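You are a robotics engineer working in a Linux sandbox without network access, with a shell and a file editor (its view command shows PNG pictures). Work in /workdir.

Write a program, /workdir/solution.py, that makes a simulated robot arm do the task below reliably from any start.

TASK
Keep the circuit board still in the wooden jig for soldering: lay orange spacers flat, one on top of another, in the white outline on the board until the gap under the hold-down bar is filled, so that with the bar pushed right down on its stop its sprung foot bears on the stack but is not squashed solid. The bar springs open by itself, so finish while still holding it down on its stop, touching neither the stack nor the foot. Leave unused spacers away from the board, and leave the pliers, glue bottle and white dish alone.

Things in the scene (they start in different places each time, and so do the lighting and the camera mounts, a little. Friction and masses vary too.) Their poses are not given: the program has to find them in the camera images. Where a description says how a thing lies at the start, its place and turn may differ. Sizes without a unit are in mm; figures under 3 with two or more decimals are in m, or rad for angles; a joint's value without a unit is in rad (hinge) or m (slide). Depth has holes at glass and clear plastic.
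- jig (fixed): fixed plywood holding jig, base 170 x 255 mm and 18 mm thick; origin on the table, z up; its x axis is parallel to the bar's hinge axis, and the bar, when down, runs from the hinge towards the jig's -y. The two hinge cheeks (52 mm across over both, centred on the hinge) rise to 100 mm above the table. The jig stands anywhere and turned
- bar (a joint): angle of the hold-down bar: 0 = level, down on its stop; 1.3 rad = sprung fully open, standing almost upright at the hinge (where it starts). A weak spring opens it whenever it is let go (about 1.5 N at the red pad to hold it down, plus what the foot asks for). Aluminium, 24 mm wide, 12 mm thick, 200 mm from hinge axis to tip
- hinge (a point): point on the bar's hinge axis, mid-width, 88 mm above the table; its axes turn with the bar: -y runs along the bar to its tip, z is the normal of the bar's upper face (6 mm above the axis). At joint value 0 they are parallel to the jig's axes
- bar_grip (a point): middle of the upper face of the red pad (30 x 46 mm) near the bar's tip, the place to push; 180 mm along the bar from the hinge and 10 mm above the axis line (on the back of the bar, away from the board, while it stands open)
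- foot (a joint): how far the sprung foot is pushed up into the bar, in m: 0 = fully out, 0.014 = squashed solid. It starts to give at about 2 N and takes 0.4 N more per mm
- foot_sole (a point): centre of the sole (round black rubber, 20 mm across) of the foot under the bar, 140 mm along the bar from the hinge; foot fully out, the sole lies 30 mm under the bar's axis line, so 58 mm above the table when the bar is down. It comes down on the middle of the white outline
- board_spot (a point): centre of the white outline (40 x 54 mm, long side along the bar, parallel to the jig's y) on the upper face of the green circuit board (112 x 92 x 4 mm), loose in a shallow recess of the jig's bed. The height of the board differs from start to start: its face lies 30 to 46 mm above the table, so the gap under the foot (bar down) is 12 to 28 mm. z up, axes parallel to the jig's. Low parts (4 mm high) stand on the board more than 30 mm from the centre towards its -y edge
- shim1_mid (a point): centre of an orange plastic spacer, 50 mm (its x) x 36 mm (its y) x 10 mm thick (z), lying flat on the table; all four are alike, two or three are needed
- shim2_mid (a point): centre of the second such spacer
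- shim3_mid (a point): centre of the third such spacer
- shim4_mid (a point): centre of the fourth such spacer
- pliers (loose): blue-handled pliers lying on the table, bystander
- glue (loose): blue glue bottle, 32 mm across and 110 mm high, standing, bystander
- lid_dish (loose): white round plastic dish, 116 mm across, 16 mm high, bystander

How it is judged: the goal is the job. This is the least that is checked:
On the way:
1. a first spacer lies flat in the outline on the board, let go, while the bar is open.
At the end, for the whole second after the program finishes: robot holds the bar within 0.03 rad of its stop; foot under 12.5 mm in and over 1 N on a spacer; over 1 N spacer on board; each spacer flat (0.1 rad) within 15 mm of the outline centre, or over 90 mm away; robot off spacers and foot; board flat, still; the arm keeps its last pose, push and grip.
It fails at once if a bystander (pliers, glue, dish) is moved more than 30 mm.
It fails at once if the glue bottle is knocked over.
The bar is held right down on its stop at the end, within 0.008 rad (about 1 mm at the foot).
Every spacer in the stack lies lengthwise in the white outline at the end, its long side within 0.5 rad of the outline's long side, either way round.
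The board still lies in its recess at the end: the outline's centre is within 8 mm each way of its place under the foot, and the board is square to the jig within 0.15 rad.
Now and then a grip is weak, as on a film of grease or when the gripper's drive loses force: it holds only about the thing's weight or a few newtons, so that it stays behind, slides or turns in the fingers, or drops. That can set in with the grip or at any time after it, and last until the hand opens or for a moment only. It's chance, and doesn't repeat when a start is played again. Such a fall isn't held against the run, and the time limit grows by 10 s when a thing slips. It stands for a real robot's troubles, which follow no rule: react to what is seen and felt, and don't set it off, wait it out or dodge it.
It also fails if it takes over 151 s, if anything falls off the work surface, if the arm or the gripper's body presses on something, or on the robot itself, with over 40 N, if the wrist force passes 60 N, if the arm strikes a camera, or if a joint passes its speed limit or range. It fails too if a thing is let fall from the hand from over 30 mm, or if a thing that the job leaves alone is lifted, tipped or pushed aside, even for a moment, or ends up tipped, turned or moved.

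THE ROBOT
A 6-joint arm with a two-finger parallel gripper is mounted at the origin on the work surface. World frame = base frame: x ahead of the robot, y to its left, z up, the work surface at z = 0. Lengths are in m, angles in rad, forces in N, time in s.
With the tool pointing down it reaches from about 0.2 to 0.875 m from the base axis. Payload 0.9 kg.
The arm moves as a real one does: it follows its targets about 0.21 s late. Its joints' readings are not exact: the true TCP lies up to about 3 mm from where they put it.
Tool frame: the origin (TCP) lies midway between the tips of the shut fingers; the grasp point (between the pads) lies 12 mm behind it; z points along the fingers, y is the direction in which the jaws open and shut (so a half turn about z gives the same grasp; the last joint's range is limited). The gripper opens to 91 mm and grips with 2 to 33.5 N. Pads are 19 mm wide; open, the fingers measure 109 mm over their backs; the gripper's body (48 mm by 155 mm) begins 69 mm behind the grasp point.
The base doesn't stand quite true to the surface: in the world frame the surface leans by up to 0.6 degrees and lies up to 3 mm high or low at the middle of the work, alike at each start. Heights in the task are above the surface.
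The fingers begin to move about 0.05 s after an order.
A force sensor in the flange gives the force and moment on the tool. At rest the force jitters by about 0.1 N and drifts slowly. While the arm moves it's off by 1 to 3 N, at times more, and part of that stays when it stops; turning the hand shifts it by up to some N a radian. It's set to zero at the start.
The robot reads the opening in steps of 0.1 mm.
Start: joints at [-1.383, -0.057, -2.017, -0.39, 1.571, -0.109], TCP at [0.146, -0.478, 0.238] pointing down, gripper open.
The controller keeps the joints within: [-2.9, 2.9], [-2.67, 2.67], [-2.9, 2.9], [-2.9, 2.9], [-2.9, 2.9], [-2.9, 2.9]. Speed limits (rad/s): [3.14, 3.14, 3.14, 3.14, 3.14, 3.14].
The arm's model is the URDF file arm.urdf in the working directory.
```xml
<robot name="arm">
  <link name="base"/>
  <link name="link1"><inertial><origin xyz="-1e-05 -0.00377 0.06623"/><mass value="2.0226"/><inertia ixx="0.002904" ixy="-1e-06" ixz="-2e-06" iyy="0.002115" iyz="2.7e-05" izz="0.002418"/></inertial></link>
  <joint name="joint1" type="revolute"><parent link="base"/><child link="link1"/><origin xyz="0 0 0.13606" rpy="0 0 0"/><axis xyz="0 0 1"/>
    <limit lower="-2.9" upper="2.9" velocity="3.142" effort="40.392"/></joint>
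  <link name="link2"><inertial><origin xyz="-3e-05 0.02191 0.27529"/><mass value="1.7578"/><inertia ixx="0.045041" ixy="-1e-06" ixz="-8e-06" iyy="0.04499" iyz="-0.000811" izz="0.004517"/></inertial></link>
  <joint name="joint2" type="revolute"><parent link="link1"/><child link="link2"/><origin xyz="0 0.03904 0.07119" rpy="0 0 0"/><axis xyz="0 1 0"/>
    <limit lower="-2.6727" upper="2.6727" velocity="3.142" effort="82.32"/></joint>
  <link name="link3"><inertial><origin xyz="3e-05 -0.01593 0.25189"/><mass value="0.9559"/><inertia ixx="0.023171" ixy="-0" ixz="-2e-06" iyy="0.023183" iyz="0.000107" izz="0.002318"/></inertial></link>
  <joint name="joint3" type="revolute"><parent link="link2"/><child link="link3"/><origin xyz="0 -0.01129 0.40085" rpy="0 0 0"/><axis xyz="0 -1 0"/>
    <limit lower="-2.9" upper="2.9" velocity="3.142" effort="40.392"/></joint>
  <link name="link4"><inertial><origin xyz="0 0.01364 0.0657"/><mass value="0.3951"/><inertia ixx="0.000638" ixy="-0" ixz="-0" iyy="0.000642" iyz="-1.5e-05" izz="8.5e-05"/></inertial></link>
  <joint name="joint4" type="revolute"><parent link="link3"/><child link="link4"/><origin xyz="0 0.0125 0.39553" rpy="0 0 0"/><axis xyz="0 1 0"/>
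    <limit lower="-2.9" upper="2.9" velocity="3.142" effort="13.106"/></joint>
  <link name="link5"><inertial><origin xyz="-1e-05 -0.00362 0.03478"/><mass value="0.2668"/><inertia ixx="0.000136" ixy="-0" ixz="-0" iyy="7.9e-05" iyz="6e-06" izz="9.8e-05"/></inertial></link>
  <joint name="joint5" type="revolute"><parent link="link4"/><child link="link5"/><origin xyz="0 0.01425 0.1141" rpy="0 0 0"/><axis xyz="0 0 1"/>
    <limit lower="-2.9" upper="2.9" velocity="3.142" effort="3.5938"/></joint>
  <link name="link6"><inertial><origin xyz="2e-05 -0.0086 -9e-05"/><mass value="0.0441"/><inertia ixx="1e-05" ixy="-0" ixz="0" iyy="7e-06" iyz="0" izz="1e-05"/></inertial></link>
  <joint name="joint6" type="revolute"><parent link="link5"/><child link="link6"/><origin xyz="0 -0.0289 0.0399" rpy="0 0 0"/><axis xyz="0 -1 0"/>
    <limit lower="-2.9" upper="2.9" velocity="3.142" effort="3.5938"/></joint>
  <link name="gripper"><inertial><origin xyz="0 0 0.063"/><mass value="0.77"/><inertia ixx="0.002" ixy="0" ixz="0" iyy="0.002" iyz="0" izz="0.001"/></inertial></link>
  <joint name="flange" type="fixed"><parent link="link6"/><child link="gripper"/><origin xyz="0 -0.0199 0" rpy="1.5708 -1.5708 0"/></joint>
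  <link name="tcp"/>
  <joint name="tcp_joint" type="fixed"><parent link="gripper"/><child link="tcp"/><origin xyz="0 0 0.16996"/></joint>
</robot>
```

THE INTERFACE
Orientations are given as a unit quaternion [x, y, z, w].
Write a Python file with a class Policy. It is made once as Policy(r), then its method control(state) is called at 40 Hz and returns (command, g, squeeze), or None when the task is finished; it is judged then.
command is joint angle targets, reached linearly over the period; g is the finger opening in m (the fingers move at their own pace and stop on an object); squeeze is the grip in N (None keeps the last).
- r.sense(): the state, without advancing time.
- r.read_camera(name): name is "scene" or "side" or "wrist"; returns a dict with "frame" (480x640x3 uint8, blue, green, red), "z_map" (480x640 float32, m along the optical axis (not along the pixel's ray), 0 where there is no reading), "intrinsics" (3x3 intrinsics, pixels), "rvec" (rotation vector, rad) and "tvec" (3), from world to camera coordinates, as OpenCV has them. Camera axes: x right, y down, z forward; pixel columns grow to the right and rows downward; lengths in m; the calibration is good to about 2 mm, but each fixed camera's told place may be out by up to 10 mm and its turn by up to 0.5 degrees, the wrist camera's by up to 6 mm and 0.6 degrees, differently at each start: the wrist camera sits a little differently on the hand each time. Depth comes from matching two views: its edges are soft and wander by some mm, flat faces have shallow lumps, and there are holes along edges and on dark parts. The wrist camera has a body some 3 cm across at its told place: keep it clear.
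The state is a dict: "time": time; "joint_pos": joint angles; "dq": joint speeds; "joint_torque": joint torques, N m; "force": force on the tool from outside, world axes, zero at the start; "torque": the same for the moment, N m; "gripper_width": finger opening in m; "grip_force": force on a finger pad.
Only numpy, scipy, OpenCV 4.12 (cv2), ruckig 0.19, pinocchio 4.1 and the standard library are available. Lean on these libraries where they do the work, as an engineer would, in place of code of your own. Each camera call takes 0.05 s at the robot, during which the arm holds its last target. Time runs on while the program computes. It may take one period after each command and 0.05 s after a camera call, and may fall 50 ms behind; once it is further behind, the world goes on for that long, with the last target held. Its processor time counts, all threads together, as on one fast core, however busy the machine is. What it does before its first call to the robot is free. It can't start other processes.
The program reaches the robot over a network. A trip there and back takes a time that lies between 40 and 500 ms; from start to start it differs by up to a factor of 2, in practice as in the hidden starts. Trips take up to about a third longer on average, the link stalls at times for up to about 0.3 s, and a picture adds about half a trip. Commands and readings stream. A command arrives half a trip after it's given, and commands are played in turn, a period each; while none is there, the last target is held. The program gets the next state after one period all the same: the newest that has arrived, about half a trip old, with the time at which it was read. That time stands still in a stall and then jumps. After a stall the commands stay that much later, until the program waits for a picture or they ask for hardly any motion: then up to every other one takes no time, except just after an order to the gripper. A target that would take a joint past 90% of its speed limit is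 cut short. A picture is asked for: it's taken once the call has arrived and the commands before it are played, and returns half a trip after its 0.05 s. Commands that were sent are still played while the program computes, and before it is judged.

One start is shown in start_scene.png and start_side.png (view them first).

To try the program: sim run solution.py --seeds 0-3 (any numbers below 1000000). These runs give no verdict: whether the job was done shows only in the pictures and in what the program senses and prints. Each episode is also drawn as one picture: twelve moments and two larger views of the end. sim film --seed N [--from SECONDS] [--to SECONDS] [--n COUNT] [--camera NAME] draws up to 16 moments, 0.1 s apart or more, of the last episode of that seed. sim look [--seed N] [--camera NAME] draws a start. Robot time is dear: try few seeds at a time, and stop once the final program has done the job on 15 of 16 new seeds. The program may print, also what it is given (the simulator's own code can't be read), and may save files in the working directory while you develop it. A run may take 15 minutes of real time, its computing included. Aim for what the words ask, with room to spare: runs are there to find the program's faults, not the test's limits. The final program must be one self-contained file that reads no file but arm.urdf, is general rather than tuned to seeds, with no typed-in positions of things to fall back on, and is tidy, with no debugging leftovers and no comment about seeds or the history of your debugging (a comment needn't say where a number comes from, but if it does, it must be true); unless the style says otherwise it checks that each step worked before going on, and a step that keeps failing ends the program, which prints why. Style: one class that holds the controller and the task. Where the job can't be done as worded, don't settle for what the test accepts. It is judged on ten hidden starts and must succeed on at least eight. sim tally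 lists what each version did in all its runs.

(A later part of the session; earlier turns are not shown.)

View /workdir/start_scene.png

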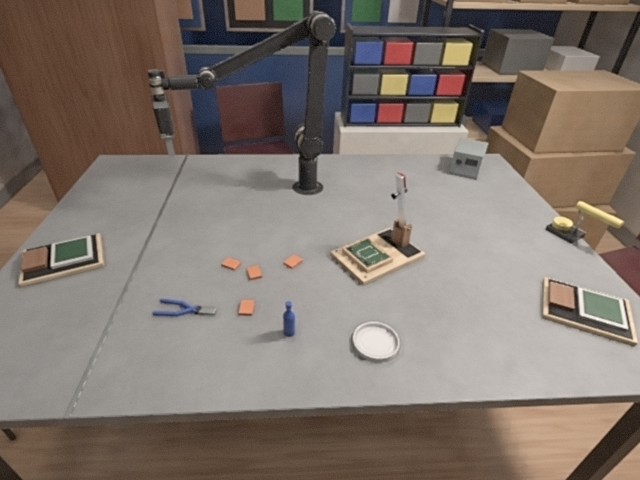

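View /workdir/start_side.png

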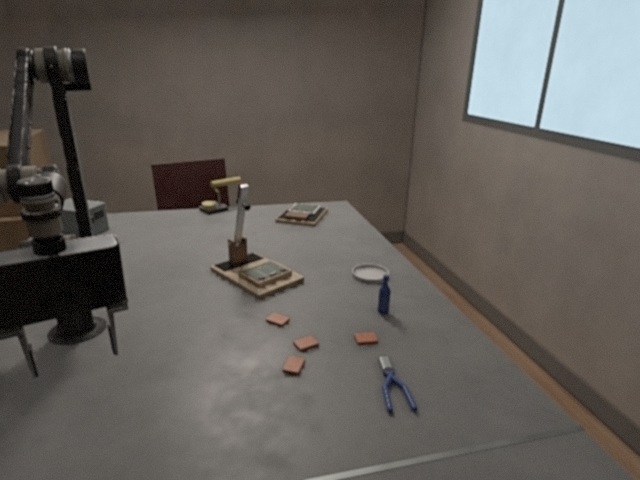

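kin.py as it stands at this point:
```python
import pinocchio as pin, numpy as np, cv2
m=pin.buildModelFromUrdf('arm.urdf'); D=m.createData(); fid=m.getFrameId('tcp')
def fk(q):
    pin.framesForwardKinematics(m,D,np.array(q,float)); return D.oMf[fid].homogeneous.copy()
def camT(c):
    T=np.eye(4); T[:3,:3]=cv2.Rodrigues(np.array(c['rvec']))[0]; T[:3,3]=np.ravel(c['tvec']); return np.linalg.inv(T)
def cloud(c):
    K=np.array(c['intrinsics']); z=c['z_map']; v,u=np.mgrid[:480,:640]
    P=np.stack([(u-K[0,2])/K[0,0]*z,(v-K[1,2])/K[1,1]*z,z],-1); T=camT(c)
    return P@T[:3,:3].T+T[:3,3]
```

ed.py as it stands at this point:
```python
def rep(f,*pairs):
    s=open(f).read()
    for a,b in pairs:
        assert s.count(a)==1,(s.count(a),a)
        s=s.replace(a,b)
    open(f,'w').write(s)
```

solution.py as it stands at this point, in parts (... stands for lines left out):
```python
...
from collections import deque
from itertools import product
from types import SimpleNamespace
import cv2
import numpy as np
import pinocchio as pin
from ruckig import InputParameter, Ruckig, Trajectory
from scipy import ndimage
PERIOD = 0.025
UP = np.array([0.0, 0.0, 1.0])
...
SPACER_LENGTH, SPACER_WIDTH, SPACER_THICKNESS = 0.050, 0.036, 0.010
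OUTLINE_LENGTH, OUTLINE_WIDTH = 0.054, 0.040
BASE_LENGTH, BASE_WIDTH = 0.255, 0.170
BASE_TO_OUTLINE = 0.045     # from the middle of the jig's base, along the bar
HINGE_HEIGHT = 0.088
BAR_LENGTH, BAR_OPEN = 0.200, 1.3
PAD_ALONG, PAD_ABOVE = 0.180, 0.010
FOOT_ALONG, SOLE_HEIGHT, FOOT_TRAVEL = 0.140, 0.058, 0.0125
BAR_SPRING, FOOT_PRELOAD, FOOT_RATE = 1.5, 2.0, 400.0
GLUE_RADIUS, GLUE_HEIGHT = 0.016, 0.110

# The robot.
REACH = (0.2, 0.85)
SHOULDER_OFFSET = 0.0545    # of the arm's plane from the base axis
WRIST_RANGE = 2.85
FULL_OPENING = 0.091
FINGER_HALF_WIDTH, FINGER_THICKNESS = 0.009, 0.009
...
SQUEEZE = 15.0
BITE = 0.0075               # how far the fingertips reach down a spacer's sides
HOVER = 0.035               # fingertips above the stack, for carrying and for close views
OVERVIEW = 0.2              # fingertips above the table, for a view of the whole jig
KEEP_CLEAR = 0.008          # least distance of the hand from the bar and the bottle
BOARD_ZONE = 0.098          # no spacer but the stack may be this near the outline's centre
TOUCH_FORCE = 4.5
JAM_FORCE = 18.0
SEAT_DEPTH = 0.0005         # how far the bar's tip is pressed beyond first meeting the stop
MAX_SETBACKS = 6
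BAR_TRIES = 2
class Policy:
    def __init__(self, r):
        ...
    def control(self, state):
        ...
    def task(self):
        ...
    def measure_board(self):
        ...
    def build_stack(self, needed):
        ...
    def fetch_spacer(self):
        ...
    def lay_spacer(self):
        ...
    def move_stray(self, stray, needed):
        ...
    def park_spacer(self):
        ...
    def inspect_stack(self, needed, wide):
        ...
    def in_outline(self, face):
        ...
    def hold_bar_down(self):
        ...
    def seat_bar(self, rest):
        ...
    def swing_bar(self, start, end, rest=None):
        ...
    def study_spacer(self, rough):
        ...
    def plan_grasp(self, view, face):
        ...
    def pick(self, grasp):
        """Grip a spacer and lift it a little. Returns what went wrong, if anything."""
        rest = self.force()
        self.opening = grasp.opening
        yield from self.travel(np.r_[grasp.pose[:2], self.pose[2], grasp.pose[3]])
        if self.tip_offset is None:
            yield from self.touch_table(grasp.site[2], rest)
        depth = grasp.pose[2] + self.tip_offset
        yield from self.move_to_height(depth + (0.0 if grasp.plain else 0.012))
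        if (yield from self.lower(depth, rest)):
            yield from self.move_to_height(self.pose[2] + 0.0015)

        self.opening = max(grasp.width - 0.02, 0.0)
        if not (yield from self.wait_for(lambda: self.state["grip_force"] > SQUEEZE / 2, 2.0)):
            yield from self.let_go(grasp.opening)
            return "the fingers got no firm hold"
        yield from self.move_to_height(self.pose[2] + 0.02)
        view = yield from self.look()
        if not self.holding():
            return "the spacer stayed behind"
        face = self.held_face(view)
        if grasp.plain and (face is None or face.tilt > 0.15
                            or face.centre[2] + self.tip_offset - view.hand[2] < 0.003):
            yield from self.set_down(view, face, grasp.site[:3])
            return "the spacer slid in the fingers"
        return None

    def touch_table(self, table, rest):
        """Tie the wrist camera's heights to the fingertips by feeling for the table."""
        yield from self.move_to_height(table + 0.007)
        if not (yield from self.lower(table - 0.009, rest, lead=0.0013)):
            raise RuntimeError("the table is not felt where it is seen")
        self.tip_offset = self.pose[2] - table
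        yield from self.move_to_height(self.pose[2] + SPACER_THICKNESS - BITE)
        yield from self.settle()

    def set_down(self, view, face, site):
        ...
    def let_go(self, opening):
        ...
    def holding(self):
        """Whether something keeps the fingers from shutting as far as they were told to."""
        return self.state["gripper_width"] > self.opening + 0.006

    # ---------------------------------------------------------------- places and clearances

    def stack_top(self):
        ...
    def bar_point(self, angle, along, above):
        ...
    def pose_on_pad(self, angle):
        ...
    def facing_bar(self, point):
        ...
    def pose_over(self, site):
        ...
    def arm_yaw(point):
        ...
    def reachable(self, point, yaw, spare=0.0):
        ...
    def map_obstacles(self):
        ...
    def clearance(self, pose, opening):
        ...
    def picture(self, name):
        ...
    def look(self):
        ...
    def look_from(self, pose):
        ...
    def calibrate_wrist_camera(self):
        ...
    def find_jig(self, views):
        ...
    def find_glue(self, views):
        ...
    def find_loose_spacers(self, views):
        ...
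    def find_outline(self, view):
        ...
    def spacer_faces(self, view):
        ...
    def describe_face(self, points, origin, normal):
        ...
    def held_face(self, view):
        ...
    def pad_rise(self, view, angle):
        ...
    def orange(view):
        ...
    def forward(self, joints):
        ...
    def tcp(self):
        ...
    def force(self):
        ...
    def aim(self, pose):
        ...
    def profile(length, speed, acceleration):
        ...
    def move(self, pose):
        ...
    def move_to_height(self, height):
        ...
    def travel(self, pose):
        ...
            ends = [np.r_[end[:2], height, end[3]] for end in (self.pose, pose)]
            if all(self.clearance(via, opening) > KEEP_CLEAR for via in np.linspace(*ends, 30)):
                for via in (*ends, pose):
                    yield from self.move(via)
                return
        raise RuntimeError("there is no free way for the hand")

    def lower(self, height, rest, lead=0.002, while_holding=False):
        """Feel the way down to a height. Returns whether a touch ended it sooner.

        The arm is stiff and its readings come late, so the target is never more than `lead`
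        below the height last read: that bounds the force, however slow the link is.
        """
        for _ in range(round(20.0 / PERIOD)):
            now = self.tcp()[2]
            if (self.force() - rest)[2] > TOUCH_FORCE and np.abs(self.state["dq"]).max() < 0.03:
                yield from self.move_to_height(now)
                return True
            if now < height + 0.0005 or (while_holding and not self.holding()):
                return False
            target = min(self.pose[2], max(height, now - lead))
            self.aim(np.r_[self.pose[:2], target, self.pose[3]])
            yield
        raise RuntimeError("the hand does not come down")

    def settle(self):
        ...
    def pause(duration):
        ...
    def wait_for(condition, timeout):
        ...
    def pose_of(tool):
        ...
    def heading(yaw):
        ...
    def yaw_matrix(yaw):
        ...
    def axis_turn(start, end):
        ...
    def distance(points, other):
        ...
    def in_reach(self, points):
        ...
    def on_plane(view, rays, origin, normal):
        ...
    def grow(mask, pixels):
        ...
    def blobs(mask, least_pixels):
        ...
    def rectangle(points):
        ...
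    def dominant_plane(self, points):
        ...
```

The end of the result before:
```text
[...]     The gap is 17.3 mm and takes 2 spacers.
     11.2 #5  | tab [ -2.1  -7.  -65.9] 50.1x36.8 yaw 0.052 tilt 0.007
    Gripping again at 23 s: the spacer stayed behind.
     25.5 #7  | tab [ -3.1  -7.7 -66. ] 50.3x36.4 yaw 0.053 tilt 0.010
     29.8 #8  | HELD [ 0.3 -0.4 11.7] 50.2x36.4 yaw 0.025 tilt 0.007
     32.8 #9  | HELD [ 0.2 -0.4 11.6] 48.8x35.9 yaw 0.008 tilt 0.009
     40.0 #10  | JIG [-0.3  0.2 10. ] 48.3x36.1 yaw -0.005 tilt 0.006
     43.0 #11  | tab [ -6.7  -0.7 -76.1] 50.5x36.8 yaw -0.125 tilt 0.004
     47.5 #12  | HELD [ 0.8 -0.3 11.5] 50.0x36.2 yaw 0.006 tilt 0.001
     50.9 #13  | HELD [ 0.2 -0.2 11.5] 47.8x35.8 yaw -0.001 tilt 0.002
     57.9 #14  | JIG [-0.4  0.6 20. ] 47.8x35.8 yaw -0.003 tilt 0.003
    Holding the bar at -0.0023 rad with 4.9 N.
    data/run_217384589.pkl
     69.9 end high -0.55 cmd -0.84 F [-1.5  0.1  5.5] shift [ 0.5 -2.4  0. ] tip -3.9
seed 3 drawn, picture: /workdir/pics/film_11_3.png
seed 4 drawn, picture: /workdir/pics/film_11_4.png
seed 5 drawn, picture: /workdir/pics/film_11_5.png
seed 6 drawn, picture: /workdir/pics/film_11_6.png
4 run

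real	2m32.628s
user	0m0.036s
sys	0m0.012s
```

```bash
cd /workdir; cat > lg.py <<'E'
from kin import *
import pickle,sys
np.set_printoptions(precision=1,suppress=True,linewidth=160)
d=pickle.load(open(sys.argv[1],'rb')); a,b,k=map(float,sys.argv[2:5])
for st,p,g in [l for l in d['log'] if a<l[0]['time']<b][::int(k)]:
    print('%.2f cmd %.1f meas %.1f g %.1f w %.1f gf %.1f dq %.3f'%(st['time'],p[2]*1e3,fk(st['joint_pos'])[2,3]*1e3,g*1e3,st['gripper_width']*1e3,st['grip_force'],abs(st['dq']).max()),st['force'])
E
python3 lg.py data/run_217384589.pkl 11 40 9; echo;  python3 lg.py data/run_217438523.pkl 22 26 6; echo; python3 lg.py data/run_217423406.pkl 20.5 24.5 6
```

View /workdir/pics/film_11_5.png

```text
11.17 cmd 79.9 meas 79.9 g 91.0 w 91.0 gf 0.0 dq 0.003 [ 0.3 -0.5  0.4]
11.40 cmd 79.9 meas 79.9 g 58.8 w 91.0 gf 0.0 dq 0.002 [ 0.1 -0.6  0.4]
11.56 cmd 79.9 meas 79.9 g 58.8 w 91.0 gf 0.0 dq 0.002 [ 0.3 -0.6  0.7]
11.82 cmd 73.6 meas 79.9 g 58.8 w 73.6 gf 0.0 dq 0.046 [ 0.5 -0.8  0.4]
12.04 cmd 34.9 meas 79.9 g 58.8 w 59.0 gf 0.0 dq 0.143 [ 0.2 -0.2  0.5]
12.22 cmd 11.4 meas 79.7 g 58.8 w 58.7 gf 0.0 dq 0.037 [ 0.5 -0.8  0.3]
12.46 cmd 11.0 meas 73.1 g 58.8 w 58.7 gf 0.0 dq 0.203 [ 0.7 -0.7  1.1]
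12.75 cmd 11.0 meas 37.5 g 58.8 w 58.7 gf 0.0 dq 0.406 [-1.1 -1.   0.4]
12.96 cmd 11.0 meas 16.8 g 58.8 w 58.7 gf 0.0 dq 0.153 [ 1.1 -0.9 -0.3]
13.17 cmd 10.9 meas 12.2 g 58.8 w 58.7 gf 0.0 dq 0.024 [ 1.1 -0.4  0. ]
13.41 cmd 10.0 meas 11.3 g 58.8 w 58.7 gf 0.0 dq 0.004 [ 0.6 -1.   0.2]
13.64 cmd 9.8 meas 11.1 g 58.8 w 58.7 gf 0.0 dq 0.005 [ 1.  -1.   0.1]
13.74 cmd 9.6 meas 10.9 g 58.8 w 58.7 gf 0.0 dq 0.006 [ 1.  -1.1  0.2]
14.04 cmd 8.7 meas 10.0 g 58.8 w 58.7 gf 0.0 dq 0.006 [ 0.7 -1.2  0.2]
14.28 cmd 8.5 meas 9.8 g 58.8 w 58.7 gf 0.0 dq 0.002 [ 0.6 -1.   0.1]
14.43 cmd 8.2 meas 9.5 g 58.8 w 58.7 gf 0.0 dq 0.008 [ 0.7 -0.5  0.2]
14.59 cmd 7.7 meas 9.0 g 58.8 w 58.7 gf 0.0 dq 0.008 [ 0.6 -0.5  0.5]
14.96 cmd 7.2 meas 8.5 g 58.8 w 58.7 gf 0.0 dq 0.003 [ 0.3 -0.6  0.8]
15.21 cmd 7.0 meas 8.3 g 58.8 w 58.7 gf 0.0 dq 0.009 [ 0.7 -0.8  0.7]
15.39 cmd 6.4 meas 7.7 g 58.8 w 58.7 gf 0.0 dq 0.010 [ 0.9 -0.5  0.7]
15.65 cmd 6.0 meas 7.3 g 58.8 w 58.7 gf 0.0 dq 0.003 [ 0.6 -0.5  0.8]
15.89 cmd 5.6 meas 6.9 g 58.8 w 58.7 gf 0.0 dq 0.008 [ 0.9 -0.4  0.4]
16.08 cmd 5.0 meas 6.3 g 58.8 w 58.7 gf 0.0 dq 0.010 [ 0.7 -0.5  0.6]
16.32 cmd 4.6 meas 5.9 g 58.8 w 58.7 gf 0.0 dq 0.009 [ 0.7 -0.6  0.5]
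16.52 cmd 4.3 meas 5.6 g 58.8 w 58.7 gf 0.0 dq 0.008 [ 0.8 -0.6  0.7]
16.76 cmd 3.7 meas 5.0 g 58.8 w 58.7 gf 0.0 dq 0.009 [ 0.9 -1.   0.5]
16.98 cmd 3.3 meas 4.6 g 58.8 w 58.7 gf 0.0 dq 0.006 [ 0.9 -0.8  0.2]
17.23 cmd 2.7 meas 4.0 g 58.8 w 58.7 gf 0.0 dq 0.006 [ 0.5 -0.7  0.4]
17.38 cmd 2.4 meas 3.7 g 58.8 w 58.7 gf 0.0 dq 0.005 [ 0.7 -0.3  0.3]
17.68 cmd 1.9 meas 3.2 g 58.8 w 58.7 gf 0.0 dq 0.008 [ 0.6 -0.1 -0.3]
17.92 cmd 1.3 meas 2.6 g 58.8 w 58.7 gf 0.0 dq 0.005 [ 0.7 -0.5  0.3]
18.10 cmd 1.1 meas 2.4 g 58.8 w 58.7 gf 0.0 dq 0.005 [ 0.8 -0.6  0.1]
18.38 cmd 0.5 meas 1.8 g 58.8 w 58.7 gf 0.0 dq 0.010 [ 0.3 -0.5  0.3]
18.57 cmd -0.0 meas 1.3 g 58.8 w 58.7 gf 0.0 dq 0.008 [ 0.5 -0.4  0.4]
18.79 cmd -0.5 meas 0.8 g 58.8 w 58.7 gf 0.0 dq 0.007 [ 0.5 -0.6  0.6]
18.92 cmd -0.7 meas 0.6 g 58.8 w 58.7 gf 0.0 dq 0.007 [ 0.4 -0.8  0.5]
19.27 cmd -1.1 meas 0.2 g 58.8 w 58.7 gf 2.2 dq 0.006 [-2.5 -0.2  4.7]
19.45 cmd 0.2 meas 0.1 g 58.8 w 58.7 gf 3.1 dq 0.005 [-3.6 -0.3  6.8]
19.71 cmd 2.7 meas 0.1 g 58.8 w 58.7 gf 4.7 dq 0.005 [-6.  -0.4  9.9]
19.91 cmd 2.7 meas 0.1 g 58.8 w 58.7 gf 4.8 dq 0.001 [-5.9 -0.3 10.2]
20.15 cmd 2.7 meas 0.4 g 58.8 w 58.7 gf 0.4 dq 0.047 [1.4 0.3 1.7]
20.36 cmd 2.7 meas 1.3 g 58.8 w 58.7 gf 0.0 dq 0.012 [ 0.3 -0.6  0.1]
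20.62 cmd 2.7 meas 2.1 g 58.8 w 58.7 gf 0.0 dq 0.004 [ 0.1 -1.   0.5]
20.83 cmd 2.5 meas 2.5 g 58.8 w 58.7 gf 0.0 dq 0.002 [ 0.5 -0.6  0.7]
20.97 cmd 2.5 meas 2.6 g 16.8 w 58.7 gf 0.0 dq 0.003 [ 0.1 -0.4  0.5]
21.30 cmd 2.5 meas 2.7 g 16.8 w 58.7 gf 0.0 dq 0.002 [ 0.5 -0.7  0.2]
21.51 cmd 2.5 meas 2.7 g 16.8 w 48.5 gf 0.0 dq 0.002 [ 0.6 -0.7  0.2]
21.73 cmd 6.4 meas 2.7 g 16.8 w 35.8 gf 15.0 dq 0.001 [ 0.6 -0.9  0.3]
21.96 cmd 22.0 meas 2.7 g 16.8 w 36.1 gf 0.8 dq 0.004 [ 0.3 -0.4 -0. ]
22.16 cmd 22.5 meas 2.7 g 16.8 w 36.1 gf 0.8 dq 0.002 [ 0.2 -0.5  0.1]
22.41 cmd 22.5 meas 11.6 g 16.8 w 25.6 gf 0.0 dq 0.179 [ 0.2 -0.7 -1. ]
23.16 cmd 22.6 meas 22.4 g 91.0 w 16.8 gf 0.0 dq 0.002 [ 0.5 -0.1 -0. ]
23.39 cmd 42.8 meas 22.4 g 91.0 w 16.8 gf 0.0 dq 0.002 [ 0.3 -0.4  0.1]
23.63 cmd 76.2 meas 22.5 g 91.0 w 21.8 gf 0.0 dq 0.009 [ 0.5 -0.3 -0. ]
23.87 cmd 79.9 meas 30.5 g 91.0 w 55.0 gf 0.0 dq 0.283 [-0.1  0.3  0.1]
24.09 cmd 79.9 meas 59.7 g 91.0 w 87.3 gf 0.0 dq 0.366 [ 1.4 -1.3 -0.1]
24.19 cmd 79.9 meas 70.2 g 91.0 w 90.5 gf 0.0 dq 0.244 [ 0.5 -0.5  0.7]
24.55 cmd 79.9 meas 79.7 g 91.0 w 91.0 gf 0.0 dq 0.125 [ 0.  -0.5  0. ]
25.43 cmd 79.9 meas 79.9 g 91.0 w 91.0 gf 0.0 dq 0.004 [0.9 0.  0.8]
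25.65 cmd 79.9 meas 79.9 g 58.4 w 91.0 gf 0.0 dq 0.004 [ 1.  -0.1  0.2]
25.88 cmd 79.9 meas 79.9 g 58.4 w 91.0 gf 0.0 dq 0.001 [ 1.  -0.4  0.5]
26.10 cmd 67.4 meas 79.9 g 58.4 w 65.1 gf 0.0 dq 0.067 [ 0.6 -0.8  0.2]
26.32 cmd 23.3 meas 79.6 g 58.4 w 58.4 gf 0.0 dq 0.129 [ 0.2 -0.2 -0.6]
26.52 cmd 2.5 meas 79.5 g 58.4 w 58.4 gf 0.0 dq 0.041 [ 0.7 -0.5 -0.1]
26.77 cmd 2.4 meas 62.4 g 58.4 w 58.4 gf 0.0 dq 0.447 [1.1 0.1 2.5]
26.94 cmd 2.4 meas 33.7 g 58.4 w 58.4 gf 0.0 dq 0.495 [ 1.1 -1.1 -1.1]
27.22 cmd 2.4 meas 6.5 g 58.4 w 58.4 gf 0.0 dq 0.107 [ 0.4 -0.8  0.4]
27.43 cmd 2.4 meas 3.3 g 58.4 w 58.4 gf 0.0 dq 0.018 [ 0.6 -0.3  0.4]
27.65 cmd 2.4 meas 2.6 g 16.4 w 58.4 gf 0.0 dq 0.005 [ 0.9 -0.3  0.6]
27.82 cmd 2.4 meas 2.5 g 16.4 w 58.4 gf 0.0 dq 0.001 [ 0.4 -0.3  0.6]
28.03 cmd 2.4 meas 2.4 g 16.4 w 55.2 gf 0.0 dq 0.002 [ 0.5 -0.4  0.4]
28.33 cmd 6.3 meas 2.4 g 16.4 w 35.8 gf 15.0 dq 0.003 [ 0.3 -0.3  0.5]
28.58 cmd 21.9 meas 2.4 g 16.4 w 35.8 gf 15.0 dq 0.001 [ 0.5 -0.5  0.5]
28.77 cmd 22.4 meas 2.4 g 16.4 w 35.8 gf 15.0 dq 0.001 [ 0.5 -0.5  0.5]
28.94 cmd 22.4 meas 6.1 g 16.4 w 35.8 gf 15.0 dq 0.155 [-0.3  0.7 -1.3]
29.82 cmd 22.5 meas 22.3 g 16.4 w 35.8 gf 15.0 dq 0.001 [ 0.6 -0.4 -0.3]
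30.04 cmd 42.7 meas 22.4 g 16.4 w 35.8 gf 15.0 dq 0.002 [ 0.6 -0.  -0.2]
30.27 cmd 76.2 meas 22.4 g 16.4 w 35.8 gf 15.0 dq 0.006 [ 0.7 -0.2 -0.1]
30.51 cmd 79.9 meas 27.5 g 16.4 w 35.8 gf 15.0 dq 0.209 [-0.2 -1.2 -0.9]
30.73 cmd 79.9 meas 54.4 g 16.4 w 35.8 gf 15.0 dq 0.411 [ 1.1  0.3 -1.6]
30.93 cmd 79.9 meas 74.1 g 16.4 w 35.8 gf 15.0 dq 0.173 [ 0.9 -1.4  0.6]
31.16 cmd 79.9 meas 79.1 g 16.4 w 35.8 gf 15.0 dq 0.097 [ 1.7 -0.8 -0.7]
31.38 cmd 79.9 meas 80.6 g 16.4 w 35.8 gf 15.0 dq 0.346 [-0.7 -1.5 -1.2]
31.57 cmd 79.9 meas 80.7 g 16.4 w 35.8 gf 15.0 dq 0.562 [-2.1 -2.7 -2.4]
31.84 cmd 79.9 meas 81.0 g 16.4 w 35.8 gf 15.0 dq 0.506 [ 0.1 -1.1  0.2]
31.96 cmd 79.9 meas 81.0 g 16.4 w 35.8 gf 15.0 dq 0.309 [-1.5  0.9 -0.4]
32.93 cmd 76.8 meas 79.9 g 16.4 w 35.8 gf 15.0 dq 0.011 [-0.7  0.9 -0.5]
33.17 cmd 56.5 meas 79.9 g 16.4 w 35.8 gf 15.0 dq 0.005 [-1.   0.1 -0.3]
33.31 cmd 52.0 meas 79.9 g 16.4 w 35.8 gf 15.0 dq 0.004 [-0.9  0.2 -0.2]
33.57 cmd 52.0 meas 72.5 g 16.4 w 35.8 gf 15.0 dq 0.168 [-1.   0.7  0.6]
33.83 cmd 52.0 meas 55.5 g 16.4 w 35.8 gf 15.0 dq 0.128 [-0.4 -0.2  0.3]
33.98 cmd 51.0 meas 53.0 g 16.4 w 35.8 gf 15.0 dq 0.027 [-0.9  1.1  0.6]
34.27 cmd 50.2 meas 52.2 g 16.4 w 35.8 gf 15.0 dq 0.012 [ 0.1  0.2 -0.3]
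34.48 cmd 50.0 meas 52.0 g 16.4 w 35.8 gf 15.0 dq 0.018 [-0.1  1.  -0.1]
34.73 cmd 48.6 meas 50.6 g 16.4 w 35.8 gf 15.0 dq 0.008 [-1.   0.7 -0.1]
34.97 cmd 48.2 meas 50.2 g 16.4 w 35.8 gf 15.0 dq 0.007 [-1.3  0.3 -0.5]
35.17 cmd 47.3 meas 49.3 g 16.4 w 35.8 gf 15.0 dq 0.011 [-1.2  0.6 -0.2]
35.37 cmd 46.5 meas 48.5 g 16.4 w 35.8 gf 15.0 dq 0.007 [-1.2  0.6 -0.4]
35.65 cmd 46.1 meas 48.1 g 16.4 w 35.8 gf 15.0 dq 0.008 [-0.8  0.5 -0.4]
35.88 cmd 45.2 meas 47.2 g 16.4 w 35.8 gf 15.0 dq 0.009 [-1.1  0.6  0.1]
36.08 cmd 44.5 meas 46.5 g 16.4 w 35.8 gf 15.0 dq 0.007 [-1.1  0.8 -0.1]
36.26 cmd 44.0 meas 46.0 g 16.4 w 35.8 gf 15.0 dq 0.006 [-1.1  0.5 -0.2]
36.40 cmd 43.5 meas 45.5 g 16.4 w 35.8 gf 15.0 dq 0.010 [-0.8  0.3 -0.5]
36.73 cmd 43.3 meas 44.5 g 16.4 w 35.8 gf 15.0 dq 0.006 [-0.5  0.4 -0.3]
36.96 cmd 43.3 meas 44.2 g 16.4 w 35.8 gf 15.0 dq 0.004 [-0.4  0.3 -0.3]
37.13 cmd 43.3 meas 43.7 g 49.8 w 35.8 gf 15.0 dq 0.006 [-0.6  0.2 -0.3]
37.41 cmd 43.3 meas 43.4 g 49.8 w 35.8 gf 15.0 dq 0.003 [-0.7  0.  -0.3]
37.65 cmd 43.3 meas 43.4 g 49.8 w 39.9 gf 0.0 dq 0.001 [-0.5 -0.1 -0.2]
37.85 cmd 55.5 meas 43.4 g 49.8 w 49.6 gf 0.0 dq 0.003 [-0.6  0.1 -0.2]
38.11 cmd 83.3 meas 43.3 g 49.8 w 49.8 gf 0.0 dq 0.001 [-0.5 -0.  -0.1]
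38.33 cmd 86.3 meas 43.4 g 91.0 w 49.8 gf 0.0 dq 0.092 [-0.2 -0.1 -0.4]
38.53 cmd 89.9 meas 59.8 g 91.0 w 49.8 gf 0.0 dq 0.277 [-1.2  0.4 -0.3]
38.79 cmd 89.9 meas 82.3 g 91.0 w 56.8 gf 0.0 dq 0.095 [-1.1  0.5 -0.1]
38.95 cmd 89.9 meas 86.4 g 91.0 w 79.3 gf 0.0 dq 0.057 [-0.6  0.7 -0.1]
39.23 cmd 89.9 meas 89.6 g 91.0 w 91.0 gf 0.0 dq 0.031 [-0.8  0.3 -0.2]

22.01 cmd 2.4 meas -0.1 g 58.8 w 58.7 gf 5.5 dq 0.002 [-8.4  1.5 11.1]
22.25 cmd 2.4 meas -0.1 g 58.8 w 58.7 gf 3.1 dq 0.005 [-3.5  0.5  6. ]
22.40 cmd 2.4 meas 0.1 g 58.8 w 58.8 gf 0.9 dq 0.032 [-1.  -0.4  1.3]
22.56 cmd 2.4 meas 0.5 g 58.8 w 58.8 gf 0.0 dq 0.019 [-1.5 -0.2 -0.2]
22.71 cmd 2.4 meas 1.4 g 58.8 w 58.8 gf 0.0 dq 0.013 [-1.5 -0.3 -0. ]
22.86 cmd 2.4 meas 1.9 g 58.8 w 58.8 gf 0.0 dq 0.006 [-1.1 -0.1 -0.7]
23.01 cmd 2.4 meas 2.1 g 58.8 w 58.8 gf 0.0 dq 0.002 [-0.9 -0.3 -0.4]
23.16 cmd 2.3 meas 2.2 g 58.8 w 58.8 gf 0.0 dq 0.004 [-1.1 -0.  -0.6]
23.23 cmd 2.3 meas 2.3 g 16.8 w 58.8 gf 0.0 dq 0.002 [-0.9  0.4 -0.4]
23.38 cmd 2.3 meas 2.4 g 16.8 w 58.8 gf 0.0 dq 0.002 [-0.7 -0.1 -0.4]
23.57 cmd 2.3 meas 2.4 g 16.8 w 58.8 gf 0.0 dq 0.002 [-0.9  0.1 -0.7]
23.74 cmd 2.3 meas 2.4 g 16.8 w 58.8 gf 0.0 dq 0.002 [-1.   0.3 -0.6]
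23.89 cmd 2.3 meas 2.4 g 16.8 w 47.3 gf 0.0 dq 0.002 [-0.8  0.3 -0.7]
24.05 cmd 3.5 meas 2.4 g 16.8 w 35.8 gf 15.0 dq 0.003 [-0.9  0.1 -0.5]
24.18 cmd 14.7 meas 2.4 g 16.8 w 35.9 gf 6.3 dq 0.002 [-1.2  0.1 -0.7]
24.33 cmd 22.2 meas 2.4 g 16.8 w 35.9 gf 1.2 dq 0.001 [-1.2  0.2 -0.5]
24.43 cmd 22.3 meas 2.4 g 16.8 w 35.9 gf 1.2 dq 0.001 [-1.3  0.1 -0.5]
24.57 cmd 22.3 meas 2.4 g 16.8 w 35.9 gf 1.2 dq 0.003 [-1.3  0.2 -0.6]
24.77 cmd 22.3 meas 3.1 g 16.8 w 35.9 gf 1.2 dq 0.079 [-0.9 -0.4 -0.8]
25.70 cmd 22.3 meas 22.3 g 16.8 w 16.8 gf 0.0 dq 0.028 [-1.5 -0.8 -0.5]
25.90 cmd 26.4 meas 22.3 g 91.0 w 16.8 gf 0.0 dq 0.012 [-1.4 -0.4 -0.2]

20.51 cmd 2.2 meas 1.4 g 58.4 w 58.4 gf 0.0 dq 0.011 [ 1.8 -0.4 -0. ]
20.63 cmd 2.2 meas 1.7 g 58.4 w 58.4 gf 0.0 dq 0.006 [ 1.8 -0.5  0.2]
20.78 cmd 2.1 meas 2.0 g 58.4 w 58.4 gf 0.0 dq 0.003 [ 1.6 -0.8  0.1]
20.96 cmd 2.1 meas 2.1 g 16.4 w 58.4 gf 0.0 dq 0.003 [ 1.5 -0.9  0.6]
21.10 cmd 2.1 meas 2.2 g 16.4 w 58.4 gf 0.0 dq 0.002 [ 1.6 -0.8  0.6]
21.25 cmd 2.1 meas 2.2 g 16.4 w 58.4 gf 0.0 dq 0.001 [ 1.8 -0.9  0.5]
21.39 cmd 2.1 meas 2.2 g 16.4 w 58.4 gf 0.0 dq 0.001 [ 1.9 -0.8  0.5]
21.55 cmd 2.1 meas 2.2 g 16.4 w 52.4 gf 0.0 dq 0.002 [ 1.9 -1.   0.7]
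21.70 cmd 2.2 meas 2.2 g 16.4 w 35.8 gf 15.0 dq 0.001 [ 1.9 -0.8  0.4]
21.84 cmd 10.0 meas 2.2 g 16.4 w 35.8 gf 15.0 dq 0.001 [ 1.7 -0.5  0.6]
21.99 cmd 21.0 meas 2.2 g 16.4 w 36.1 gf 0.6 dq 0.001 [ 1.7 -0.6  0.7]
22.12 cmd 22.1 meas 2.2 g 16.4 w 36.1 gf 0.5 dq 0.002 [ 1.7 -0.7  0.2]
22.30 cmd 22.1 meas 2.3 g 16.4 w 36.1 gf 0.5 dq 0.002 [ 1.9 -0.3  0.2]
22.45 cmd 22.1 meas 2.8 g 16.4 w 36.1 gf 0.5 dq 0.099 [ 1.5 -0.3 -0.1]
23.46 cmd 22.1 meas 22.0 g 16.4 w 16.4 gf 0.0 dq 0.002 [ 1.4 -0.3  0.2]
23.55 cmd 23.3 meas 22.0 g 91.0 w 16.4 gf 0.0 dq 0.002 [ 1.1 -0.3 -0. ]
23.70 cmd 38.0 meas 22.1 g 91.0 w 16.4 gf 0.0 dq 0.001 [ 1.3 -0.6 -0.1]
23.95 cmd 60.4 meas 22.1 g 91.0 w 16.4 gf 0.0 dq 0.002 [ 1.3 -0.5  0.1]
24.00 cmd 69.5 meas 22.1 g 91.0 w 16.4 gf 0.0 dq 0.003 [ 1.4 -0.6 -0.3]
24.12 cmd 69.6 meas 22.1 g 91.0 w 16.4 gf 0.0 dq 0.002 [ 1.5 -0.6 -0.1]
24.40 cmd 69.6 meas 26.4 g 91.0 w 49.6 gf 0.0 dq 0.122 [ 1.5  0.4 -0.1]
```

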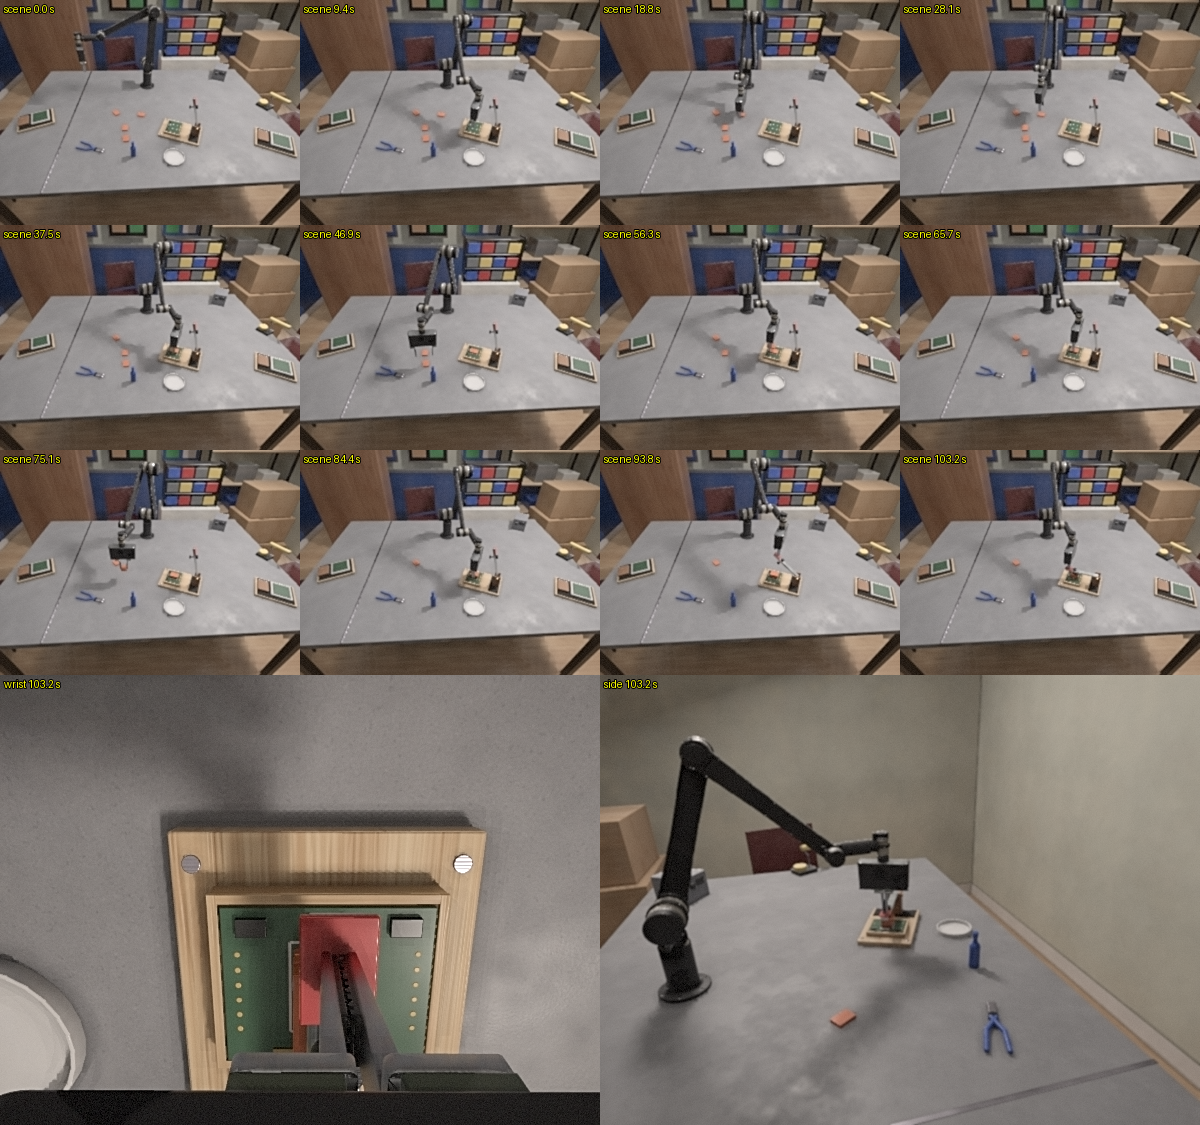

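```bash
cd /workdir; python3 - <<'E'
from ed import rep
rep('solution.py',
("""        if grasp.plain and (face is None or face.tilt > 0.15
                            or face.centre[2] + self.tip_offset - view.hand[2] < 0.003):
            yield from self.set_down(view, face, grasp.site[:3])
            return "the spacer slid in the fingers"
""","""        if grasp.plain and (not self.grip_firm() or face is None or face.tilt > 0.15
                            or face.centre[2] + self.tip_offset - view.hand[2] < 0.003):
            yield from self.set_down(view, face, grasp.site[:3])
            return "the spacer was slipping in the fingers"
"""),
("""self.wait_for(lambda: self.state["grip_force"] > SQUEEZE / 2, 2.0)""","self.wait_for(self.grip_firm, 2.0)"),
("""self.opening + 0.006
""","""self.opening + 0.006

    def grip_firm(self):
        return self.state["grip_force"] > SQUEEZE / 2
"""),
("table + 0.007","table + 0.008"),("lead=0.0013","lead=0.0016"),("lead=0.002,","lead=0.0024,"),
("BAR_SPRING, FOOT_PRELOAD, FOOT_RATE = 1.5, 2.0, 400.0\n",""))
E
cat > inj.py <<'E'
    drop_at = None; dropping = 0
    def lay_spacer(s):
        s.drop_at = DROPS.pop(0) if DROPS else None
        return (yield from super().lay_spacer())
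    def inject(s, out):
        if s.drop_at and s.distance(s.pose, s.spot) < s.drop_at:
            s.say('INJECT drop', s.drop_at); s.drop_at = None; s.dropping = 9 + 8
        if s.dropping:
            s.dropping -= 1
            if s.dropping < 9: return out[0], 0.041, out[2]
        return out
MAX_SETBACKS = 6
E
mk(){ cat solution.py devtail.py inj.py > $1; echo "DROPS=$2" >> $1; }
mk deva.py "[.075,0,.035]"; mk devb.py "[.055,0,.05]"; mk devc.py "[.09,0,.027]"
sim run deva.py --seeds 7 > a.txt; sim run devb.py --seeds 19 > b.txt ; sim run devc.py --seeds 45 > c.txt; cat a.txt b.txt c.txt
```

```text
seed 7: ran (136.67 s, 0.37 s of it while the program computed)
  peaks (forces smoothed over 0.04 s; joint_speed as a share of its limit): {'wrist_N': 14.22, 'joint_speed': 0.36}
  printed:
      7.5 outline True [520.3 269.8  30.8] moved [10.3 -9.2  0.4] 0.02 h 30.13 loose 4 glue [ 797.5 -103.3]
     10.2 outline True [520.4 269.3  31. ] moved [ 0.  -0.5  0.1] 0.0 h 30.07 loose 4 glue [ 797.5 -103.3]
    The gap is 27.9 mm and takes 3 spacers.
     13.4 #5  | tab [  9.9  -0.  -55. ] 50.1x36.6 yaw -0.080 tilt 0.001
     25.2 #6  | HELD [ 0.6 -0.2  8.4] 50.2x36.8 yaw -0.002 tilt 0.005
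     27.0 INJECT drop 0.075
     31.5 #8 
    Setback at 32 s: the spacer dropped on the way.
     36.4 #11  | tab [ 11.4   1.3 -55.6] 50.0x36.8 yaw 0.068 tilt 0.002
     41.5 #12  | HELD [ 0.8 -0.3  8.4] 50.4x36.6 yaw -0.013 tilt 0.002
    Gripping again at 46 s: the spacer was slipping in the fingers.
     48.4 #13  | tab [ 10.5   2.6 -55. ] 50.0x36.9 yaw 0.080 tilt 0.006
     53.3 #14  | HELD [ 0.8 -0.1  8.5] 50.3x36.9 yaw -0.010 tilt 0.004
     56.1 #15  | HELD [-0.2 -0.3  8.5] 45.9x35.0 yaw -0.023 tilt 0.002
     64.0 #16  | JIG [ 0.5 -0.3 10. ] 47.2x35.8 yaw 0.002 tilt 0.003
     67.5 #17  | tab [  7.8   7.4 -65.7] 51.0x37.0 yaw -0.202 tilt 0.004
     72.6 #18  | HELD [ 0.7 -0.3  8.5] 50.1x37.1 yaw -0.000 tilt 0.007
     75.1 INJECT drop 0.035
     79.5 #20  | JIG [ 1.1 -1.9 10. ] 47.9x34.6 yaw -0.002 tilt 0.010
    Setback at 80 s: the spacer dropped on the way.
     84.2 #23  | tab [  7.4   4.1 -65.7] 50.4x37.0 yaw 0.296 tilt 0.005
     89.6 #24  | HELD [ 0.8 -0.4  8.5] 50.6x36.8 yaw -0.010 tilt 0.004
     92.5 #25  | HELD [ 0.5 -0.3  8.5] 46.5x35.1 yaw -0.023 tilt 0.002
    100.2 #26  | JIG [ 0.7  0.  20.1] 48.6x35.6 yaw 0.004 tilt 0.004
    103.7 #27  | tab [  9.    3.1 -75.5] 49.9x36.7 yaw 0.019 tilt 0.005
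    108.6 #28  | HELD [ 0.7 -0.3  8.4] 49.5x37.0 yaw -0.003 tilt 0.004
    112.7 #29  | HELD [ 0.5 -0.   8.4] 47.0x35.3 yaw -0.016 tilt 0.005
    120.2 #30  | JIG [ 1.2 -0.2 29.9] 48.4x35.3 yaw -0.000 tilt 0.004
    Holding the bar at -0.0022 rad with 5.7 N.
    data/run_217779133.pkl
    133.3 end high -0.69 cmd -1.03 F [-0.5 -2.3  5.2] shift [0.8 1.3 0. ] tip -0.7
seed 7 drawn, picture: /workdir/pics/film_12_7.png
1 run
seed 19: ran (93.96 s, 0.31 s of it while the program computed)
  peaks (forces smoothed over 0.04 s; joint_speed as a share of its limit): {'wrist_N': 12.01, 'joint_speed': 0.5}
  printed:
      5.8 outline True [496.9  89.   41.7] moved [ 9.5 -4.8 -1.1] 0.04 h 42.53 loose 4 glue [798.8 -67.9 803.7 -67.5]
      8.2 outline True [497.3  89.4  41.9] moved [0.4 0.3 0.2] 0.0 h 42.57 loose 4 glue [798.8 -67.9 803.7 -67.5]
    The gap is 15.4 mm and takes 2 spacers.
     10.6 #5  | tab [  4.8   6.  -66.6] 51.1x37.7 yaw -0.018 tilt 0.009
     20.0 #6  | HELD [-1.  -0.6  7. ] 50.1x37.4 yaw -0.000 tilt 0.009
     21.2 INJECT drop 0.055
     25.2 #8  | JIG [16.4 17.4 12.2] 50.7x36.3 yaw 0.096 tilt 0.108
    Setback at 25 s: the spacer dropped on the way.
     27.8 #9  | JIG [15.6 17.1 12.5] 50.0x36.1 yaw 0.096 tilt 0.100
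     34.9 #10  | HELD [-0.3 -0.2  7. ] 50.1x36.1 yaw -0.002 tilt 0.100
     37.4 #11  | HELD [-1.8 -0.3  6.8] 50.9x36.5 yaw -0.005 tilt 0.103
     39.8 #12  | HELD [-0.3 -0.1  7. ] 50.1x36.0 yaw -0.004 tilt 0.099
     47.7 #13  | JIG [0.5 0.9 9.7] 49.8x36.7 yaw -0.005 tilt 0.010
     52.0 #16  | tab [ -3.3   4.4 -78.3] 50.2x36.9 yaw -0.060 tilt 0.003
     56.3 #17  | HELD [ 0.  -0.1  7. ] 50.0x36.9 yaw -0.006 tilt 0.000
     57.8 INJECT drop 0.05
     61.6 #19  | JIG [0.9 1.1 9.8] 49.5x36.6 yaw -0.004 tilt 0.010
    Setback at 62 s: the spacer dropped on the way.
     65.7 #22  | tab [  0.5   6.6 -79.2] 51.0x37.0 yaw 0.047 tilt 0.010
     70.0 #23  | HELD [-0.7  0.   7.1] 49.5x36.5 yaw -0.005 tilt 0.007
     72.8 #24  | HELD [-0.7 -0.2  7. ] 48.0x35.6 yaw -0.005 tilt 0.007
     78.9 #25  | JIG [ 0.2  0.3 19.9] 48.9x36.6 yaw -0.002 tilt 0.005
    Holding the bar at -0.0027 rad with 7.2 N.
    data/run_217897173.pkl
     91.2 end high -0.99 cmd -1.34 F [ 0.1 -4.   6.7] shift [2.2 2.7 0. ] tip 0.7
seed 19 drawn, picture: /workdir/pics/film_13_19.png
1 run
seed 45: ran (125.37 s, 0.3 s of it while the program computed)
  peaks (forces smoothed over 0.04 s; joint_speed as a share of its limit): {'wrist_N': 13.47, 'joint_speed': 0.5}
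  printed:
      6.8 outline True [555.3 127.8  41.5] moved [14.8 -3.5 -1.9] 0.02 h 42.73 loose 4 glue [764.9 -72.5 756.4 -66.1]
      9.4 outline True [555.8 128.3  41.4] moved [ 0.5  0.5 -0.1] 0.0 h 42.66 loose 4 glue [764.9 -72.5 756.4 -66.1]
    The gap is 15.3 mm and takes 2 spacers.
     12.2 #5  | tab [ -4.    5.3 -67.8] 49.7x36.9 yaw -0.044 tilt 0.003
     22.1 #6  | HELD [ 0.5 -0.9  5.6] 50.0x36.9 yaw -0.001 tilt 0.003
     23.6 INJECT drop 0.09
     27.9 #8 
    Setback at 28 s: the spacer dropped on the way.
     32.5 #11  | tab [ -2.3   6.  -68.9] 50.1x36.5 yaw -0.027 tilt 0.003
     37.0 #12  | HELD [-0.  -0.7  5.8] 50.4x36.8 yaw -0.010 tilt 0.003
     39.7 #13  | HELD [ 0.2 -0.7  5.8] 49.3x36.8 yaw -0.010 tilt 0.001
     46.5 #14  | JIG [-0.1 -0.3  9.9] 48.4x35.8 yaw -0.000 tilt 0.001
     49.2 #15  | tab [  4.8   4.9 -78.1] 49.7x37.1 yaw -0.001 tilt 0.003
     53.8 #16  | HELD [ 0.6 -0.6  5.8] 49.4x36.6 yaw 0.001 tilt 0.004
     55.8 INJECT drop 0.027
     59.6 #18  | JIG [101.9   0.6 -22.9] 48.7x36.7 yaw 0.004 tilt 0.461 | JIG [ 0.7 -1.4 10. ] 48.7x36.3 yaw 0.021 tilt 0.003
    Setback at 60 s: the spacer dropped on the way.
     64.6 #21  | JIG [102.1   2.1 -23. ] 49.5x36.9 yaw -0.004 tilt 0.461 | JIG [1.2 0.6 9.2] 49.0x33.6 yaw 0.037 tilt 0.013
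     74.0 #22  | HELD [-1.1 -0.5  6. ] 50.2x36.9 yaw -0.004 tilt 0.460
     76.7 #23  | HELD [-1.2 -0.7  6.1] 49.2x36.0 yaw -0.001 tilt 0.463
     79.6 #24  | HELD [-1.1 -0.6  6. ] 49.7x36.0 yaw 0.004 tilt 0.461
     89.9 #25  | JIG [ 1.  -1.2 10. ] 49.3x36.3 yaw 0.010 tilt 0.002
    Setback at 90 s: the spacer sits askew in the fingers.
     94.9 #28  | tab [  4.3   5.3 -79.5] 50.0x36.9 yaw 0.003 tilt 0.005
     99.5 #29  | HELD [ 1.2 -0.6  5.8] 49.6x36.6 yaw 0.005 tilt 0.005
    102.9 #30  | HELD [ 1.1 -0.5  5.8] 49.0x36.6 yaw 0.012 tilt 0.005
    109.9 #31  | JIG [ 0.3 -0.1 20. ] 49.7x35.9 yaw -0.000 tilt 0.002
    Holding the bar at -0.0023 rad with 5.2 N.
    data/run_218025650.pkl
    122.3 end high -0.6 cmd -0.96 F [ 0.  -2.3  5.6] shift [3.7 0.1 0. ] tip 1.7
seed 45 drawn, picture: /workdir/pics/film_14_45.png
1 run
```

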